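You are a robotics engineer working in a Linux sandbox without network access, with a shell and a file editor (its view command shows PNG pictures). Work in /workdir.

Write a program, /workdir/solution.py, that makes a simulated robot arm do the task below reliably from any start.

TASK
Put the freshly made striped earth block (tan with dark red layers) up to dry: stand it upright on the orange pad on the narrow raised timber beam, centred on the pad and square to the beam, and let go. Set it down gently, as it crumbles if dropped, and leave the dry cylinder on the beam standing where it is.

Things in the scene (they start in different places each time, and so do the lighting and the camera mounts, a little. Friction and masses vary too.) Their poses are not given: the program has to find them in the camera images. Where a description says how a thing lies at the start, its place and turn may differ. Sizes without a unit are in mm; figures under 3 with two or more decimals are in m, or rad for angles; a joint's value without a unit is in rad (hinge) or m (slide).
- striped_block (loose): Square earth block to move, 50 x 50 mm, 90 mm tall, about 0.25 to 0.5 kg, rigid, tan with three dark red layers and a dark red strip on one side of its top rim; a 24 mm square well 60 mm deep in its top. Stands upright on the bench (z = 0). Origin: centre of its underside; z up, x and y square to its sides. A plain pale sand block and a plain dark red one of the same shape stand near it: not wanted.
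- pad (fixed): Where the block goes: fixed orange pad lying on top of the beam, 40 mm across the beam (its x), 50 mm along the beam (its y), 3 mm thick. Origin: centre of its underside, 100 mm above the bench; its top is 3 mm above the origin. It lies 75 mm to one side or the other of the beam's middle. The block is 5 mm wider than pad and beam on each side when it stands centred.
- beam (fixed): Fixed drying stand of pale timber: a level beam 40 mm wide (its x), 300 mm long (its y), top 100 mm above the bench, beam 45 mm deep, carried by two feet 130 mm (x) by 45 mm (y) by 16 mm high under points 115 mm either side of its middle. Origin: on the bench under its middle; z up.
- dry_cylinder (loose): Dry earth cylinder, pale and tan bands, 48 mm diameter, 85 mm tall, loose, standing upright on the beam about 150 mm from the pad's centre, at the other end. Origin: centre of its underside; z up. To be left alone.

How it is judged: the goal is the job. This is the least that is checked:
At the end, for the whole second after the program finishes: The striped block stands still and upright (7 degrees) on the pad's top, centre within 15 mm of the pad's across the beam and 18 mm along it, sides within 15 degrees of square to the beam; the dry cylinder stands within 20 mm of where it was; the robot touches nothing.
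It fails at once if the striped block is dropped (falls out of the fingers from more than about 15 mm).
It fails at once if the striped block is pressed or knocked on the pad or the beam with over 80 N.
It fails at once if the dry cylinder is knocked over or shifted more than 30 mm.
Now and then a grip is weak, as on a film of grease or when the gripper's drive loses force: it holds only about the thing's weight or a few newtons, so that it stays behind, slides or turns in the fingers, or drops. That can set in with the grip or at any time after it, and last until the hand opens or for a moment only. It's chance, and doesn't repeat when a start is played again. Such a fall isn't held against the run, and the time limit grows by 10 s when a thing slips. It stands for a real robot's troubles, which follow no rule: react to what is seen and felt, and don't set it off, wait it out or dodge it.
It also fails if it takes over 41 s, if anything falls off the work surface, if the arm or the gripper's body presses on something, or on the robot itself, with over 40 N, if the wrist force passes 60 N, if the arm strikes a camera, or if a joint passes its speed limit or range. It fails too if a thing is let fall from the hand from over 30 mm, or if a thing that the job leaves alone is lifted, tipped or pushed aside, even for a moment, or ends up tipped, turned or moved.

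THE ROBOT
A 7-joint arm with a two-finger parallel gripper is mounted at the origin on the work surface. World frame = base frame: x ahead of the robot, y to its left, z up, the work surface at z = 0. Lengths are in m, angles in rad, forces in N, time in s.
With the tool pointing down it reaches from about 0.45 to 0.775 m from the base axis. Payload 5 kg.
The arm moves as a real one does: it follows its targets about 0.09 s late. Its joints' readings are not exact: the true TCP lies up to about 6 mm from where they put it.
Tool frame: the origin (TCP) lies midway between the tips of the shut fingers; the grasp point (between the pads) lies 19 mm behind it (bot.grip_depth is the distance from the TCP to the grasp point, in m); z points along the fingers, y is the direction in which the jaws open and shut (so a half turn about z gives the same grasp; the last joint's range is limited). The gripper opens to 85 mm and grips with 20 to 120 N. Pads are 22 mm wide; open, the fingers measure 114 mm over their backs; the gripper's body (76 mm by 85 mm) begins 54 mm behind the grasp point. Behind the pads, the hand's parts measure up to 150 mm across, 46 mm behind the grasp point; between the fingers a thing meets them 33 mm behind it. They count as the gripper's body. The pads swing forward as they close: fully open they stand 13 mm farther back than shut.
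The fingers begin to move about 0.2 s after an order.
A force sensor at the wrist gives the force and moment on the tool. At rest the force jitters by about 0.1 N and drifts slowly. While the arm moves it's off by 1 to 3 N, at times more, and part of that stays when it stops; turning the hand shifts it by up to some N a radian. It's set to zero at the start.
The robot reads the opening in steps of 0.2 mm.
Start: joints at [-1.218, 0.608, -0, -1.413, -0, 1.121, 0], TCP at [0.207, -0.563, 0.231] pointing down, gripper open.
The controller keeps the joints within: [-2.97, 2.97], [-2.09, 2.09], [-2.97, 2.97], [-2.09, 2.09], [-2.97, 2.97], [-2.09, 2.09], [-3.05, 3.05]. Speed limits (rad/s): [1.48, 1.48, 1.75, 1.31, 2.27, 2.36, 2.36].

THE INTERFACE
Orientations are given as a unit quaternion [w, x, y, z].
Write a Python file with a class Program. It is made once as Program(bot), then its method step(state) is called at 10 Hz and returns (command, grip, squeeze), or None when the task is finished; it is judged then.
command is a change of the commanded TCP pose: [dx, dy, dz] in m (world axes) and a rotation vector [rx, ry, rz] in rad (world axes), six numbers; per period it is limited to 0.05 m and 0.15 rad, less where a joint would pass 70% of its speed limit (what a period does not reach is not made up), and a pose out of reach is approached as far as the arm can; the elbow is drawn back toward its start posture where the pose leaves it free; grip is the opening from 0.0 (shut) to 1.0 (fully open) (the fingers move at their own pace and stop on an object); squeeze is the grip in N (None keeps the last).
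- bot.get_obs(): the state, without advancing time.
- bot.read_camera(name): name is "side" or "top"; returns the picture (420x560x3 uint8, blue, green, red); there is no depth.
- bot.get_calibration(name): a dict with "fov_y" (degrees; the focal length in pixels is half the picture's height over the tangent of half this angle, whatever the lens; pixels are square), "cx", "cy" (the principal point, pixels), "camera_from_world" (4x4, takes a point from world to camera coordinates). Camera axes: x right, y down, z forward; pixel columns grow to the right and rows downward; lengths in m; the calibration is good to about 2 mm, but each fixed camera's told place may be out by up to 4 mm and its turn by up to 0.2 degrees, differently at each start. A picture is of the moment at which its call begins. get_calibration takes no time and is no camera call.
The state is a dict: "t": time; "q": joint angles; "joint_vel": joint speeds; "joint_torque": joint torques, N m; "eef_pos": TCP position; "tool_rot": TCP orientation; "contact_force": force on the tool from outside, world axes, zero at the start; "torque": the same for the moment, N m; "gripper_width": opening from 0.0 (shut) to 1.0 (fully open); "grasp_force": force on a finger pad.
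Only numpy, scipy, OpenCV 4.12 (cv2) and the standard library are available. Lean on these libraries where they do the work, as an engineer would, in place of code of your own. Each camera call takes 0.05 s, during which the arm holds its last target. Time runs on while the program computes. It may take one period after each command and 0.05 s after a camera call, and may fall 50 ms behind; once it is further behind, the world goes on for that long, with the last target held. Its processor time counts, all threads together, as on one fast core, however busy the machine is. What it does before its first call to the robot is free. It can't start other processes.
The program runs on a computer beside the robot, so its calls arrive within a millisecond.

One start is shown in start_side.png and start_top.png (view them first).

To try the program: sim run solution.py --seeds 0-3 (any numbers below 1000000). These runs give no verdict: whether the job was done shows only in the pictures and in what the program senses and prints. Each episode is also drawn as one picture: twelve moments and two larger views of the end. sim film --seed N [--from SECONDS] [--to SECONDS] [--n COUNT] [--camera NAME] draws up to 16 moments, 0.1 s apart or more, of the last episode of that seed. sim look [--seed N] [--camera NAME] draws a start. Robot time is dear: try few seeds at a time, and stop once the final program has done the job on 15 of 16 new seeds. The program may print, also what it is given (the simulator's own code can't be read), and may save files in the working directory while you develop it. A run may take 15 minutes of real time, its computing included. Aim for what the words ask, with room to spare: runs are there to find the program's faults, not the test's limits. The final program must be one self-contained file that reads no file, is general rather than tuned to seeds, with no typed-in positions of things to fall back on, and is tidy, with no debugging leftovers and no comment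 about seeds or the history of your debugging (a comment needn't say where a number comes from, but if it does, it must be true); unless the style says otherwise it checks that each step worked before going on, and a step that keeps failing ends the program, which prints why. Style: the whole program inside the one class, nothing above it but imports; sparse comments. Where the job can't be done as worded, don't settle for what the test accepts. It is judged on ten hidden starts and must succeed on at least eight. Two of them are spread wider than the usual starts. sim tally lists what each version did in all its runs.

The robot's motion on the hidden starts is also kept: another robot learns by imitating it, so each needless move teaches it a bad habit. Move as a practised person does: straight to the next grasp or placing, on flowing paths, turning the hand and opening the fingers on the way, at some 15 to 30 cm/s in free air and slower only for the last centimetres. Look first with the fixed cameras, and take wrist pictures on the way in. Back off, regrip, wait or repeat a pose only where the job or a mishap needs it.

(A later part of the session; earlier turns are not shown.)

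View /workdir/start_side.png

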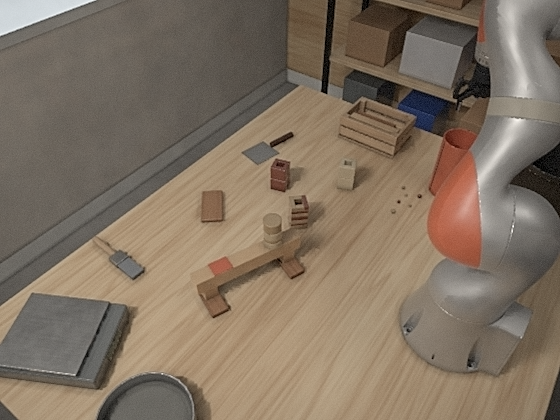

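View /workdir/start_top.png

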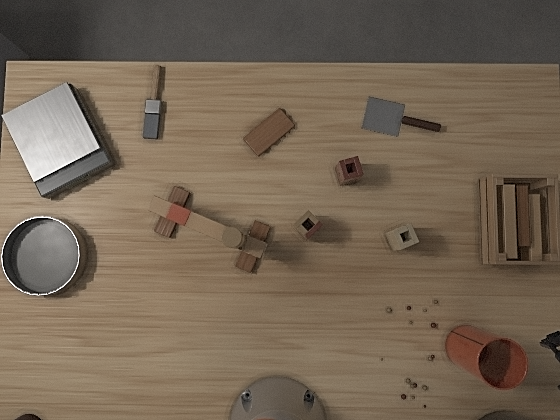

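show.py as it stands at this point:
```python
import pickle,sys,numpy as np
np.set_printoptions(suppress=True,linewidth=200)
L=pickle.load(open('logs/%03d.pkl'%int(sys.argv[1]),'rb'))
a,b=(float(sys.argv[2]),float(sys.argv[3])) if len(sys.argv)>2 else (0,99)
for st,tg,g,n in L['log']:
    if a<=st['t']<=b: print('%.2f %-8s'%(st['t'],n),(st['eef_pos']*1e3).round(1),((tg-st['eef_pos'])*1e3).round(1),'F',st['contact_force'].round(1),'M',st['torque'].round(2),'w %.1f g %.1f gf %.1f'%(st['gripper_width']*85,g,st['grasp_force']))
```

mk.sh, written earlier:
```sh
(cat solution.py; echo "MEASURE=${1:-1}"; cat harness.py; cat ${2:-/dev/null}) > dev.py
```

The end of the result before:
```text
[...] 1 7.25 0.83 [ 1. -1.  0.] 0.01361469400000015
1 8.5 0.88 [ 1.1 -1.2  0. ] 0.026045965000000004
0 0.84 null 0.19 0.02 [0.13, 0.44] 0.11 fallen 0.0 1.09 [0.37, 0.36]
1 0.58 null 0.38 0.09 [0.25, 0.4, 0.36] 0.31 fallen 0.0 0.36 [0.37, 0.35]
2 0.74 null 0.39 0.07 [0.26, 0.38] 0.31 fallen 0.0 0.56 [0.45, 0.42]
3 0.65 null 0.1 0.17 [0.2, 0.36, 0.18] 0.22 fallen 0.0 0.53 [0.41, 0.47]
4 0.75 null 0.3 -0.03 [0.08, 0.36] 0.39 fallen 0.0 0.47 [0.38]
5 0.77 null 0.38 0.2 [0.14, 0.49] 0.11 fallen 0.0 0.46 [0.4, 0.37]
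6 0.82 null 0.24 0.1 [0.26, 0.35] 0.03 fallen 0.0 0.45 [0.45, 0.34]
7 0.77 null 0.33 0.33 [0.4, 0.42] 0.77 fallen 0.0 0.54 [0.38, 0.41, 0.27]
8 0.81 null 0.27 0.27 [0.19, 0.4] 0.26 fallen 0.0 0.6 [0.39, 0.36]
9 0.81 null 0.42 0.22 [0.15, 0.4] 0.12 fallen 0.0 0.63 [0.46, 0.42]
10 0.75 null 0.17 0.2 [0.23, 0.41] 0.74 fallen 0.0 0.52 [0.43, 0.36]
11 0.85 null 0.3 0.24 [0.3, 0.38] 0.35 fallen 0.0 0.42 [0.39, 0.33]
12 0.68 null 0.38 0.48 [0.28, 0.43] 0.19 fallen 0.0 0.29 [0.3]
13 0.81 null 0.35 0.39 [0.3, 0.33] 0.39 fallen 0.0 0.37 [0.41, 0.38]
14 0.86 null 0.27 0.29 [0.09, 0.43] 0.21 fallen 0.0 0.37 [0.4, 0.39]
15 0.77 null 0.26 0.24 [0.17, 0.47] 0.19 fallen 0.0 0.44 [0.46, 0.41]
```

```bash
cd /workdir; sed -i 's/SEEN = 0.45/SEEN = 0.5/' solution.py; sh mk.sh; sim run dev.py --seeds 1-6 | grep -v drawn
```

```text
seed 1: ran (11.9 s)
  peaks (forces smoothed over 0.04 s; joint_speed as a share of its limit): {'wrist_N': 11.31, 'joint_speed': 0.51}
  printed:
      t=5.7 see 0.58 [-0.6  0.7  0. ] [-0.   0.   0.9]
      t=5.7 see 0.63 [10.6 -8.2  0. ] [0.  0.  0.2]
      t=5.7 see 0.15 [-9.5  8.4  0. ] [0.  0.  3.3]
      contact at 1.2 mm, doubt 3.1
      t=7.2 see 0.61 [-0.5 -1.4  0. ] [ 0.   0.  -1.1]
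      t=8.4 see 0.61 [-0.3 -0.7  0. ] [0.  0.  0.2]
    Done: the block stands 0.8 mm from the pad's centre, 0 degrees from square.
      finished t=8.4
      MEASURED 0.91 world [ 0.6 -1. ] beam [ 0.2 -1.1] yaw 1.2
      log 2
seed 2: ran (12.49 s, 0.09 s of it while the program computed)
  peaks (forces smoothed over 0.04 s; joint_speed as a share of its limit): {'wrist_N': 6.08, 'joint_speed': 0.58}
  printed:
      t=6.0 see 0.74 [2.  3.7 0. ] [ 0.  -0.   1.3]
      t=6.0 see 0.80 [ 9.1 -7.6  0. ] [-0.  -0.   0.7]
      t=6.0 see 0.23 [3.3 0.4 0. ] [ 0. -0.  1.]
      contact at -2.1 mm, doubt 4.4
      t=8.1 see 0.74 [-1.1  1.3  0. ] [0.  0.  0.5]
      t=9.3 see 0.78 [-1.5  1.2  0. ] [0.  0.  1.1]
    Done: the block stands 1.9 mm from the pad's centre, 1 degrees from square.
      finished t=9.3
      MEASURED 0.91 world [-1.3  2.4] beam [-2.   1.8] yaw 0.6
      log 5
seed 3: ran (12.74 s, 0.09 s of it while the program computed)
  peaks (forces smoothed over 0.04 s; joint_speed as a share of its limit): {'wrist_N': 10.52, 'joint_speed': 0.32}
  printed:
      t=5.8 see 0.61 [-3.8  2.4  0. ] [0.  0.  0.8]
      t=5.8 see 0.70 [ 6.2 -6.2  0. ] [-0.   0.   0.6]
      t=5.8 see 0.25 [-1.8  0.6  0. ] [0.  0.  0.5]
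      contact at 5.5 mm, doubt 7.2
      t=6.9 see 0.67 [ 4.6 -4.1  0. ] [0. 0. 1.]
      contact at 0.1 mm, doubt 0.0
      t=8.3 see 0.63 [-0.2  0.3  0. ] [0.  0.  1.3]
      t=9.4 see 0.75 [0.4 0.1 0. ] [0.  0.  1.5]
    Done: the block stands 0.4 mm from the pad's centre, 2 degrees from square.
      finished t=9.4
      MEASURED 0.92 world [-0.4  2.5] beam [-0.3  2.5] yaw 0.7
      log 4
seed 4: ran (11.87 s, 0.07 s of it while the program computed)
  peaks (forces smoothed over 0.04 s; joint_speed as a share of its limit): {'wrist_N': 12.44, 'joint_speed': 0.38}
  printed:
      t=5.9 see 0.80 [1.8 0.6 0. ] [ 0.  -0.   0.8]
      t=5.9 see 0.84 [11.3 -6.6  0. ] [-0.  -0.   1.7]
      t=5.9 see 0.31 [ 3.4 -3.   0. ] [0.  0.  0.1]
      contact at 0.7 mm, doubt 1.8
      t=7.4 see 0.78 [ 0.  -1.1  0. ] [0.  0.  1.3]
      t=8.6 see 0.85 [-0.2 -1.5  0. ] [0.  0.  1.2]
    Done: the block stands 1.5 mm from the pad's centre, 1 degrees from square.
      finished t=8.6
      MEASURED 0.87 world [-1.9  0.1] beam [1.8 0.7] yaw -0.1
      log 3
seed 5: ran (11.9 s)
  peaks (forces smoothed over 0.04 s; joint_speed as a share of its limit): {'wrist_N': 6.85, 'joint_speed': 0.5}
  printed:
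      t=5.7 see 0.64 [-1.4  2.   0. ] [ 0.   0.  -0.3]
      t=5.7 see 0.69 [ 8.1 -7.8  0. ] [ 0.  -0.  -0.9]
      t=5.7 see 0.14 [-0.4 -1.   0. ] [-0.  -0.  -2.7]
      contact at 0.0 mm, doubt 4.5
      t=7.5 see 0.70 [-0.1  0.7  0. ] [0.  0.  0.7]
      t=8.6 see 0.75 [-0.8 -0.1  0. ] [ 0.  0. -1.]
    Done: the block stands 0.8 mm from the pad's centre, 1 degrees from square.
      finished t=8.6
      MEASURED 0.93 world [0.1 1.4] beam [-0.2  1.4] yaw -0.1
      log 6
seed 6: ran (12.6 s)
  peaks (forces smoothed over 0.04 s; joint_speed as a share of its limit): {'wrist_N': 35.5, 'joint_speed': 0.6}
  printed:
      t=6.2 see 0.84 [ 0.9 -4.6  0. ] [ 0.  -0.   0.5]
      t=6.2 see 0.32 [-5.1  3.8  0. ] [0.  0.  0.1]
      t=6.2 see 0.32 [ 2.5 -6.7  0. ] [-0.   0.   0.3]
      contact at -0.8 mm, doubt 0.0
      t=8.1 see 0.85 [-1.6  1.7  0. ] [0.  0.  0.6]
      t=9.2 see 0.85 [-1.5  1.8  0. ] [0.  0.  0.1]
    Done: the block stands 2.4 mm from the pad's centre, 0 degrees from square.
      finished t=9.2
      MEASURED 0.94 world [-0.5  2.9] beam [-0.8  2.8] yaw 0.8
      log 7
6 run
```

```bash
cd /workdir; python3 show.py 4 2.6 8.7;echo; python3 show.py 7 2.8 8.6
```

```text
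2.69 pick     [ 527.2 -254.5   59.9] [ 0.1 -0.1 -9.9] F [ 0.1 -0.3 -2.1] M [ 0.    0.01 -0.01] w 85.1 g 0.0 gf 0.0
2.79 pick     [ 527.2 -254.6   53.3] [ 0.1 -0.1 -3.3] F [ 0.1 -0.8 -0.7] M [-0.01  0.01 -0.01] w 85.1 g 0.0 gf 0.0
2.89 pick     [ 527.2 -254.6   50.3] [ 0.1 -0.1 -0.3] F [-0.3 -0.4 -0.8] M [-0.01 -0.02  0.02] w 72.8 g 0.0 gf 0.0
2.99 pick     [ 527.3 -254.6   50. ] [ 0. -0.  0.] F [-0.  -0.2 -0.2] M [ 0.    0.01 -0.  ] w 58.8 g 0.0 gf 0.0
3.09 carry    [ 527.4 -254.7   50.1] [-0.2  0.   3.9] F [ 0.  -0.3  0.6] M [-0.02 -0.   -0.01] w 49.6 g 0.0 gf 26.7
3.19 carry    [ 527.1 -254.6   51.2] [ 0.1 -0.1  9.3] F [-0.5 -0.  -4.7] M [-0.02  0.01 -0.01] w 49.6 g 0.0 gf 26.5
3.29 carry    [ 527.1 -254.6   55.6] [ 0.2 -0.1 17.6] F [-0.5 -0.4 -4.4] M [-0.01  0.    0.  ] w 49.6 g 0.0 gf 26.5
3.39 carry    [ 527.1 -254.5   63.8] [ 0.2 -0.1 27.3] F [-0.8 -0.8 -4.8] M [-0.    0.01  0.  ] w 49.6 g 0.0 gf 26.5
3.49 carry    [ 527.1 -254.6   77.6] [ 0.2 -0.1 36.5] F [-0.3 -0.5 -4.2] M [ 0.   -0.01 -0.  ] w 49.6 g 0.0 gf 26.5
3.59 carry    [ 527.2 -254.6   96.6] [ 0.2  0.2 44.2] F [-0.3 -0.1 -4.1] M [0.   0.   0.01] w 49.6 g 0.0 gf 26.5
3.69 carry    [ 527.3 -254.6  120.5] [ 0.6  5.4 46.8] F [ 0.   0.2 -3. ] M [-0.01  0.02 -0.01] w 49.6 g 0.0 gf 26.4
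3.79 carry    [ 527.5 -253.   146.8] [ 1.7 17.7 42.6] F [ 0.2 -0.2 -3.7] M [-0.08  0.01 -0.01] w 49.4 g 0.0 gf 36.7
3.89 carry    [ 528.4 -245.5  172. ] [ 3.1 31.7 33.3] F [-0.4 -1.4 -2.9] M [-0.13 -0.01  0.  ] w 49.4 g 0.0 gf 36.7
3.99 carry    [ 530.  -229.9  192.5] [ 4.  41.4 21.9] F [ 0.4 -2.2 -2.3] M [-0.12 -0.02 -0.01] w 49.4 g 0.0 gf 36.7
4.09 carry    [ 532.4 -207.8  206.8] [ 4.4 45.7 12. ] F [-0.1 -0.9 -1.9] M [-0.06 -0.02  0.  ] w 49.4 g 0.0 gf 36.7
4.19 carry    [ 535.  -182.4  214.9] [ 4.5 47.2  5. ] F [ 0.3 -0.  -3.2] M [-0.02  0.   -0.01] w 49.4 g 0.0 gf 36.7
4.29 carry    [ 537.7 -155.8  218.7] [ 4.5 47.5  1.3] F [ 1.  -0.3 -2.6] M [-0.01 -0.02  0.  ] w 49.4 g 0.0 gf 36.7
4.39 carry    [ 540.3 -129.   219.8] [ 4.6 47.6  0.2] F [-0.5 -0.5 -3.3] M [ 0.   -0.01 -0.  ] w 49.4 g 0.0 gf 36.7
4.49 carry    [ 543.  -102.1  219.9] [ 4.7 47.6  0.1] F [-0.3  0.3 -3.3] M [-0.01 -0.03  0.  ] w 49.4 g 0.0 gf 36.7
4.59 carry    [545.8 -75.2 219.9] [ 4.7 47.6  0.1] F [ 0.5 -0.3 -3.1] M [-0.01 -0.02  0.  ] w 49.4 g 0.0 gf 36.7
4.69 carry    [548.5 -48.3 219.9] [ 4.7 47.6  0.1] F [ 0.4 -0.1 -2.9] M [-0.02 -0.01 -0.  ] w 49.4 g 0.0 gf 36.7
4.79 carry    [551.2 -21.5 219.9] [ 4.7 47.6  0.1] F [ 0.2 -0.4 -4. ] M [ 0.   -0.02  0.01] w 49.4 g 0.0 gf 36.7
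4.89 carry    [554.    5.4 219.9] [ 4.7 47.6  0.1] F [-0.2  1.1 -3.9] M [-0.   -0.   -0.02] w 49.4 g 0.0 gf 36.7
4.99 carry    [556.7  32.3 219.9] [ 4.7 47.6  0.1] F [-0.7 -0.4 -3.8] M [-0.01 -0.01 -0.  ] w 49.4 g 0.0 gf 36.7
5.09 carry    [559.5  59.2 219.9] [ 4.7 47.7 -0. ] F [-0.2 -1.1 -3.6] M [-0.02  0.01  0.  ] w 49.4 g 0.0 gf 36.7
5.19 carry    [562.2  86.  219.9] [ 4.7 47.6 -1. ] F [-0.3 -0.  -2.6] M [-0.01  0.    0.  ] w 49.4 g 0.0 gf 36.7
5.29 carry    [565.  112.9 219.4] [ 4.6 47.5 -3. ] F [ 0.4 -0.5 -4.2] M [-0.02 -0.02 -0.01] w 49.4 g 0.0 gf 36.7
5.39 carry    [567.7 139.7 218.1] [ 4.2 43.8 -5.9] F [-0.  -0.  -2.8] M [ 0.01 -0.03 -0.  ] w 49.4 g 0.0 gf 36.7
5.49 carry    [570.3 165.4 215.3] [ 3.4 35.3 -9.7] F [ 0.3  0.1 -4. ] M [ 0.03 -0.01  0.  ] w 49.4 g 0.0 gf 36.7
5.59 carry    [572.4 187.1 210.4] [  2.2  22.7 -14.1] F [ 0.1  0.8 -3.5] M [ 0.07  0.01 -0.02] w 49.4 g 0.0 gf 36.7
5.69 carry    [573.8 202.3 203.1] [  1.    8.9 -15.1] F [-0.4  1.5 -2.8] M [ 0.11 -0.02  0.02] w 49.4 g 0.0 gf 36.7
5.79 set_down [574.4 209.6 194.3] [  3.6  -0.7 -13.3] F [-0.2  1.2 -4.1] M [ 0.11 -0.01  0.  ] w 49.4 g 0.0 gf 36.7
5.94 set_down [575.7 210.5 185.8] [  3.4  -2.3 -11.8] F [-0.4  0.8 -2.8] M [0.04 0.04 0.01] w 49.4 g 0.0 gf 36.7
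6.04 set_down [578.1 208.9 179.2] [  1.   -0.6 -11.7] F [-0.3 -0.7 -3. ] M [-0.02 -0.03 -0.01] w 49.4 g 0.0 gf 36.7
6.14 set_down [578.9 208.2 172.4] [ 0.2 -0.  -7.4] F [-0.1 -0.7 -3.6] M [-0.02 -0.01 -0.  ] w 49.4 g 0.0 gf 36.7
6.24 set_down [578.9 208.2 167.1] [ 0.2  0.1 -3.3] F [-0.8 -0.2 -3.6] M [-0.   -0.   -0.01] w 49.4 g 0.0 gf 36.7
6.34 set_down [579.  208.2 164.6] [ 0.2  0.1 -2.1] F [-0.2 -0.2 -3.9] M [-0.    0.01  0.  ] w 49.4 g 0.0 gf 36.7
6.44 set_down [579.  208.2 163.3] [ 0.1  0.  -2. ] F [-0.2 -0.  -3.4] M [ 0.01 -0.   -0.01] w 49.4 g 0.0 gf 36.7
6.54 set_down [579.  208.2 162.1] [ 0.1  0.  -2. ] F [-0.4  0.  -3.3] M [-0.   -0.02  0.  ] w 49.4 g 0.0 gf 36.7
6.64 set_down [579.  208.2 160.9] [ 0.1  0.  -2. ] F [-0.4  0.3 -3.2] M [ 0.01 -0.   -0.01] w 49.4 g 0.0 gf 36.7
6.74 set_down [579.  208.2 159.7] [ 0.1  0.  -2. ] F [-0.2 -0.  -3.3] M [ 0.01  0.   -0.01] w 49.4 g 0.0 gf 36.7
6.84 set_down [579.  208.2 158.5] [ 0.1  0.  -0. ] F [-0.6 -0.6  0.6] M [-0.02 -0.13 -0.01] w 49.4 g 0.0 gf 37.2
6.94 set_down [579.2 208.2 158.4] [-0.1  0.   4.1] F [-2.  -1.   6.8] M [-0.2   0.61  0.03] w 49.4 g 0.0 gf 38.1
7.09 set_down [579.  208.2 159.7] [0.2 0.1 6.9] F [ 0.  -0.4 -4.1] M [0.01 0.   0.01] w 49.4 g 0.0 gf 36.8
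7.19 set_down [579.  208.2 163.3] [-2.9  2.7  3.2] F [-0.4 -0.2 -3.8] M [ 0.01  0.01 -0.  ] w 49.4 g 0.0 gf 36.8
7.29 set_down [578.2 209.  166.1] [-3.6  3.3 -2.6] F [-0.2 -1.  -3.3] M [-0.03 -0.03  0.  ] w 49.4 g 0.0 gf 36.8
7.39 set_down [575.9 211.1 165.5] [-1.3  1.1 -3.2] F [-0.7  0.  -3.2] M [0.04 0.02 0.  ] w 49.4 g 0.0 gf 36.8
7.49 set_down [574.6 212.2 163.2] [-0.   0.1 -1.6] F [-0.5 -0.3 -4. ] M [0.02 0.04 0.  ] w 49.4 g 0.0 gf 36.8
7.59 set_down [574.5 212.2 162. ] [ 0.1  0.  -1. ] F [-0.2 -0.6 -3.7] M [-0.01 -0.02 -0.02] w 49.4 g 0.0 gf 36.8
7.69 set_down [574.5 212.2 161.4] [ 0.1  0.  -0.9] F [-0.3 -0.2 -3.7] M [ 0.01  0.02 -0.01] w 49.4 g 0.0 gf 36.8
7.79 set_down [574.5 212.2 160.8] [ 0.1  0.  -0.9] F [-0.3 -0.2 -3.8] M [0.01 0.01 0.01] w 49.4 g 0.0 gf 36.8
7.89 set_down [574.5 212.2 160.2] [ 0.1  0.  -0.9] F [-0.3 -0.  -3.7] M [ 0.01 -0.01 -0.01] w 49.4 g 0.0 gf 36.8
7.99 set_down [574.5 212.2 159.6] [ 0.1  0.  -0.9] F [-0.2 -0.  -3.6] M [ 0.01 -0.    0.  ] w 49.4 g 0.0 gf 36.8
8.09 set_down [574.5 212.2 159. ] [ 0.1  0.  -0.9] F [-0.2 -0.2 -3.4] M [-0.01  0.   -0.01] w 49.4 g 0.0 gf 36.8
8.19 set_down [574.6 212.2 158.4] [0.  0.  0.1] F [-0.3 -1.4  3.5] M [-0.14  0.12  0.01] w 49.4 g 0.0 gf 37.4
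8.29 let_go   [574.6 212.3 158.4] [-0.   0.   0.1] F [-1.2 -0.9  3. ] M [-0.13  0.38  0.02] w 49.4 g 1.0 gf 37.7
8.44 let_go   [574.5 212.2 158.5] [0.1 0.  0.1] F [-0.5 -0.2 -1.5] M [-0.02  0.14 -0.01] w 49.4 g 1.0 gf 37.1
8.54 let_go   [574.5 212.2 158.5] [0.1 0.  0.1] F [-0.7 -0.7 -1.3] M [-0.02  0.12  0.01] w 49.4 g 1.0 gf 37.1
8.64 let_go   [574.6 212.3 158.6] [0.  0.  2.7] F [-0.5 -0.2 -0.4] M [-0.01  0.    0.  ] w 62.4 g 1.0 gf 0.0

2.80 pick     [ 691.  -146.2  187.4] [ 13.1  11.6 -43.7] F [ 0.6 -0.1  1.2] M [ 0.04 -0.03  0.02] w 85.1 g 1.0 gf 0.0
2.90 pick     [ 700.6 -137.8  164. ] [  3.7   3.3 -47.6] F [0.3 0.7 0.1] M [ 0.06 -0.04  0.  ] w 85.1 g 1.0 gf 0.0
3.00 pick     [ 704.  -134.7  137.3] [  0.3   0.3 -44.7] F [ 0.3  0.4 -0.4] M [ 0.04 -0.04  0.  ] w 85.1 g 1.0 gf 0.0
3.10 pick     [ 704.3 -134.5  111.1] [ -0.1  -0.  -37.2] F [0.2 0.9 0. ] M [0.03 0.02 0.02] w 85.1 g 1.0 gf 0.0
3.20 pick     [ 704.2 -134.5   88.6] [  0.   -0.  -27.6] F [0.5 0.9 0.2] M [-0.    0.   -0.02] w 85.1 g 1.0 gf 0.0
3.30 pick     [ 704.1 -134.5   71.3] [  0.1  -0.  -16.7] F [-0.2 -0.4 -0.8] M [-0.02 -0.    0.03] w 85.1 g 1.0 gf 0.0
3.40 pick     [ 704.  -134.4   59.9] [ 0.2 -0.  -9.9] F [-0.4  0.3 -0.6] M [0.01 0.02 0.03] w 85.1 g 0.0 gf 0.0
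3.50 pick     [ 704.1 -134.5   53.6] [ 0.1 -0.  -3.6] F [ 0.3 -0.2 -0.1] M [ 0.01  0.   -0.01] w 85.1 g 0.0 gf 0.0
3.60 pick     [ 704.1 -134.5   50.3] [ 0.1 -0.  -0.3] F [ 0.  -0.2 -0.5] M [-0.    0.    0.01] w 85.1 g 0.0 gf 0.0
3.70 pick     [ 704.2 -134.5   50. ] [0. 0. 0.] F [-0.   0.  -0.2] M [-0.    0.01  0.01] w 72.8 g 0.0 gf 0.0
3.80 pick     [ 704.2 -134.5   50. ] [0. 0. 0.] F [-0.2 -0.1 -0. ] M [-0.01  0.01  0.01] w 58.8 g 0.0 gf 0.0
3.90 carry    [ 704.3 -134.5   50.1] [-0.1  0.   3.5] F [ 0.1 -0.3 -2.5] M [-0.01 -0.06 -0.  ] w 49.6 g 0.0 gf 27.4
4.00 carry    [ 704.  -134.4   50.9] [ 0.2 -0.   9.4] F [-0.3 -0.  -5.3] M [0.   0.02 0.02] w 49.6 g 0.0 gf 27.3
4.10 carry    [ 704.  -134.4   55.1] [ 0.3 -0.1 18.1] F [-0.1 -0.3 -5.3] M [ 0.01 -0.01  0.  ] w 49.6 g 0.0 gf 27.3
4.20 carry    [ 703.9 -134.4   63.5] [ 0.3 -0.1 27.8] F [ 0.6  0.2 -5.8] M [ 0.02 -0.    0.  ] w 49.6 g 0.0 gf 27.3
4.30 carry    [ 703.9 -134.4   77.5] [ 0.3 -0.1 36.9] F [-0.2  0.5 -5.1] M [ 0.   -0.    0.01] w 49.6 g 0.0 gf 27.3
4.40 carry    [ 704.  -134.4   96.7] [ 0.   0.1 44.6] F [ 0.6  1.  -5.7] M [ 0.01 -0.03 -0.01] w 49.6 g 0.0 gf 27.3
4.50 carry    [ 704.1 -134.4  120.6] [-4.3  3.2 47.1] F [ 0.1 -0.9 -5.2] M [ 0.02 -0.   -0.  ] w 49.6 g 0.0 gf 27.3
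4.60 carry    [ 702.7 -133.4  147.1] [-14.3  10.5  42.6] F [ 0.4 -1.3 -4.1] M [-0.04 -0.04  0.01] w 49.6 g 0.0 gf 27.3
4.70 carry    [ 696.6 -128.9  172.2] [-25.   18.4  32.8] F [ 1.  -1.4 -2.8] M [-0.09 -0.13  0.01] w 49.6 g 0.0 gf 27.3
4.80 carry    [ 684.3 -119.7  192.6] [-30.2  22.1  20.7] F [ 1.9 -0.8 -2.9] M [-0.07 -0.11  0.  ] w 49.6 g 0.0 gf 27.3
4.90 carry    [ 667.8 -107.4  206.3] [-31.5  23.   11.4] F [ 0.6  0.5 -3.8] M [-0.   -0.02  0.02] w 49.6 g 0.0 gf 27.3
5.00 carry    [650.2 -94.5 214. ] [-32.4  23.6   5.7] F [ 0.8  0.1 -3.6] M [ 0.02 -0.02  0.02] w 49.6 g 0.0 gf 27.3
5.10 carry    [632.1 -81.2 218. ] [-33.6  24.5   2. ] F [ 1.2 -1.1 -4.4] M [ 0.01 -0.02  0.02] w 49.6 g 0.0 gf 27.3
5.20 carry    [613.4 -67.5 219.6] [-35.2  25.7   0.4] F [-0.2 -0.4 -4.4] M [-0.   -0.01  0.02] w 49.6 g 0.0 gf 27.3
5.30 carry    [593.9 -53.1 219.9] [-37.1  27.1   0.1] F [ 0.4  0.1 -5.2] M [ 0.01 -0.01  0.01] w 49.6 g 0.0 gf 27.3
5.40 carry    [573.3 -37.9 219.9] [-38.4  28.    0.1] F [ 1.1 -0.9 -4.7] M [ 0.   -0.03  0.01] w 49.6 g 0.0 gf 27.3
5.50 carry    [551.8 -22.  220. ] [-38.7  28.2  -0.1] F [ 0.8 -0.2 -3.5] M [0.   0.02 0.  ] w 49.6 g 0.0 gf 27.3
5.60 carry    [530.   -6.  219.9] [-38.7  28.1  -1. ] F [-0.  -0.2 -3.9] M [ 0.04  0.   -0.  ] w 49.6 g 0.0 gf 27.3
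5.70 carry    [508.1  10.1 219.6] [-38.5  28.   -3. ] F [-0.5  0.7 -3.9] M [ 0.01 -0.01  0.01] w 49.6 g 0.0 gf 27.3
5.80 carry    [486.4  26.1 218.2] [-35.6  25.8  -6. ] F [-0.7 -0.1 -3.9] M [0.01 0.01 0.02] w 49.6 g 0.0 gf 27.3
5.90 carry    [465.5  41.4 215.3] [-28.8  20.8  -9.7] F [-0.3  0.8 -4.4] M [ 0.06  0.04 -0.01] w 49.6 g 0.0 gf 27.3
6.00 carry    [448.   54.3 210.4] [-18.7  13.5 -14.1] F [-0.9  0.9 -4.5] M [0.04 0.07 0.01] w 49.6 g 0.0 gf 27.3
6.10 carry    [435.6  63.2 203.1] [ -7.3   5.3 -15.1] F [-1.9  0.4 -3.3] M [0.09 0.1  0.02] w 49.6 g 0.0 gf 27.3
6.20 set_down [429.6  67.5 194.3] [ -2.1   4.9 -13.3] F [-1.6  1.  -4. ] M [ 0.08  0.08 -0.  ] w 49.6 g 0.0 gf 27.3
6.35 set_down [428.   69.7 185.8] [ -0.6   3.4 -11.8] F [ 0.  -0.4 -3.5] M [-0.03 -0.01  0.  ] w 49.6 g 0.0 gf 27.3
6.45 set_down [427.5  72.3 179.2] [ -0.1   0.8 -12.2] F [-0.4  0.1 -4.5] M [0.04 0.   0.01] w 49.6 g 0.0 gf 27.3
6.55 set_down [427.3  73.  172.3] [  0.1   0.1 -11.9] F [-0.3 -0.4 -4.2] M [ 0.03 -0.01  0.02] w 49.6 g 0.0 gf 27.3
6.65 set_down [427.3  73.  165.4] [ 0.1  0.  -7.6] F [-0.6 -0.3 -5. ] M [0.02 0.   0.02] w 49.6 g 0.0 gf 27.3
6.75 set_down [427.2  73.  160. ] [ 0.2  0.  -3.5] F [ 0.1  0.4 -5.3] M [ 0.   -0.    0.01] w 49.6 g 0.0 gf 27.3
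6.85 set_down [427.2  73.  157.5] [ 0.2  0.  -1.5] F [-0.   0.2 -4.7] M [ 0.01  0.   -0.01] w 49.6 g 0.0 gf 27.3
6.95 set_down [427.2  73.  156.4] [ 0.1  0.  -1. ] F [-0.1  0.1 -4.3] M [0.02 0.01 0.  ] w 49.6 g 0.0 gf 27.3
7.05 set_down [427.2  73.  155.7] [ 0.1  0.  -1. ] F [-0.3  0.2 -4.5] M [0.01 0.02 0.  ] w 49.6 g 0.0 gf 27.3
7.15 set_down [427.2  73.  155.1] [ 0.1  0.  -1. ] F [-0.1 -0.2 -4.3] M [ 0.01 -0.01 -0.  ] w 49.6 g 0.0 gf 27.3
7.25 set_down [427.3  73.  154.5] [ 0.1  0.  -1. ] F [-0.1 -0.1 -4.4] M [0.01 0.   0.  ] w 49.6 g 0.0 gf 27.3
7.35 set_down [427.3  73.  153.9] [ 0.1  0.  -1. ] F [-0.4 -0.1 -4.2] M [0.02 0.02 0.01] w 49.6 g 0.0 gf 27.3
7.45 set_down [427.3  73.  153.3] [ 0.1  0.  -1. ] F [-0.2 -0.  -4.2] M [-0.  0.  0.] w 49.6 g 0.0 gf 27.3
7.55 set_down [427.3  73.  152.7] [ 0.1  0.  -1. ] F [ 0.1 -0.4 -4.4] M [0.02 0.01 0.02] w 49.6 g 0.0 gf 27.3
7.65 set_down [427.2  73.  152.1] [ 0.1  0.  -1. ] F [ 0.  -0.1 -4.3] M [ 0.01  0.   -0.  ] w 49.6 g 0.0 gf 27.3
7.75 set_down [427.3  73.  151.5] [ 0.1  0.  -1. ] F [ 0.3 -0.1 -4.2] M [ 0.03 -0.01 -0.01] w 49.6 g 0.0 gf 27.3
7.85 set_down [427.3  73.  150.9] [ 0.1  0.  -1. ] F [ 0.   0.2 -4.2] M [ 0.03 -0.   -0.01] w 49.6 g 0.0 gf 27.3
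7.95 set_down [427.3  73.1 150.7] [ 0.1 -0.   1.4] F [-8.8 -0.9 35.4] M [-0.19  2.02 -0.  ] w 49.6 g 0.0 gf 31.3
8.05 let_go   [427.4  73.1 151. ] [-0.  -0.   1.2] F [-0.1  0.1 -5.2] M [ 0.04  0.01 -0.  ] w 49.6 g 1.0 gf 27.3
8.20 let_go   [427.3  73.  152. ] [0.1 0.  0.1] F [-0.1 -0.5 -4.3] M [ 0.01 -0.    0.01] w 49.6 g 1.0 gf 27.2
8.30 let_go   [427.3  73.  152.1] [0.1 0.  0.1] F [-0.2 -0.2 -4.4] M [ 0.02 -0.    0.01] w 49.6 g 1.0 gf 27.2
8.40 let_go   [427.4  73.  152.1] [0.  0.  2.7] F [ 0.1 -0.1  0.4] M [0.   0.03 0.03] w 62.4 g 1.0 gf 0.0
8.50 let_go   [427.3  73.  153. ] [0.1 0.  9.8] F [-0.2  0.1 -0.4] M [-0.01  0.02  0.  ] w 76.3 g 1.0 gf 0.0
8.60 let_go   [427.3  73.  157.1] [ 0.1  0.  18.9] F [-0.4  0.1 -0.5] M [-0.    0.01 -0.  ] w 84.9 g 1.0 gf 0.0
```

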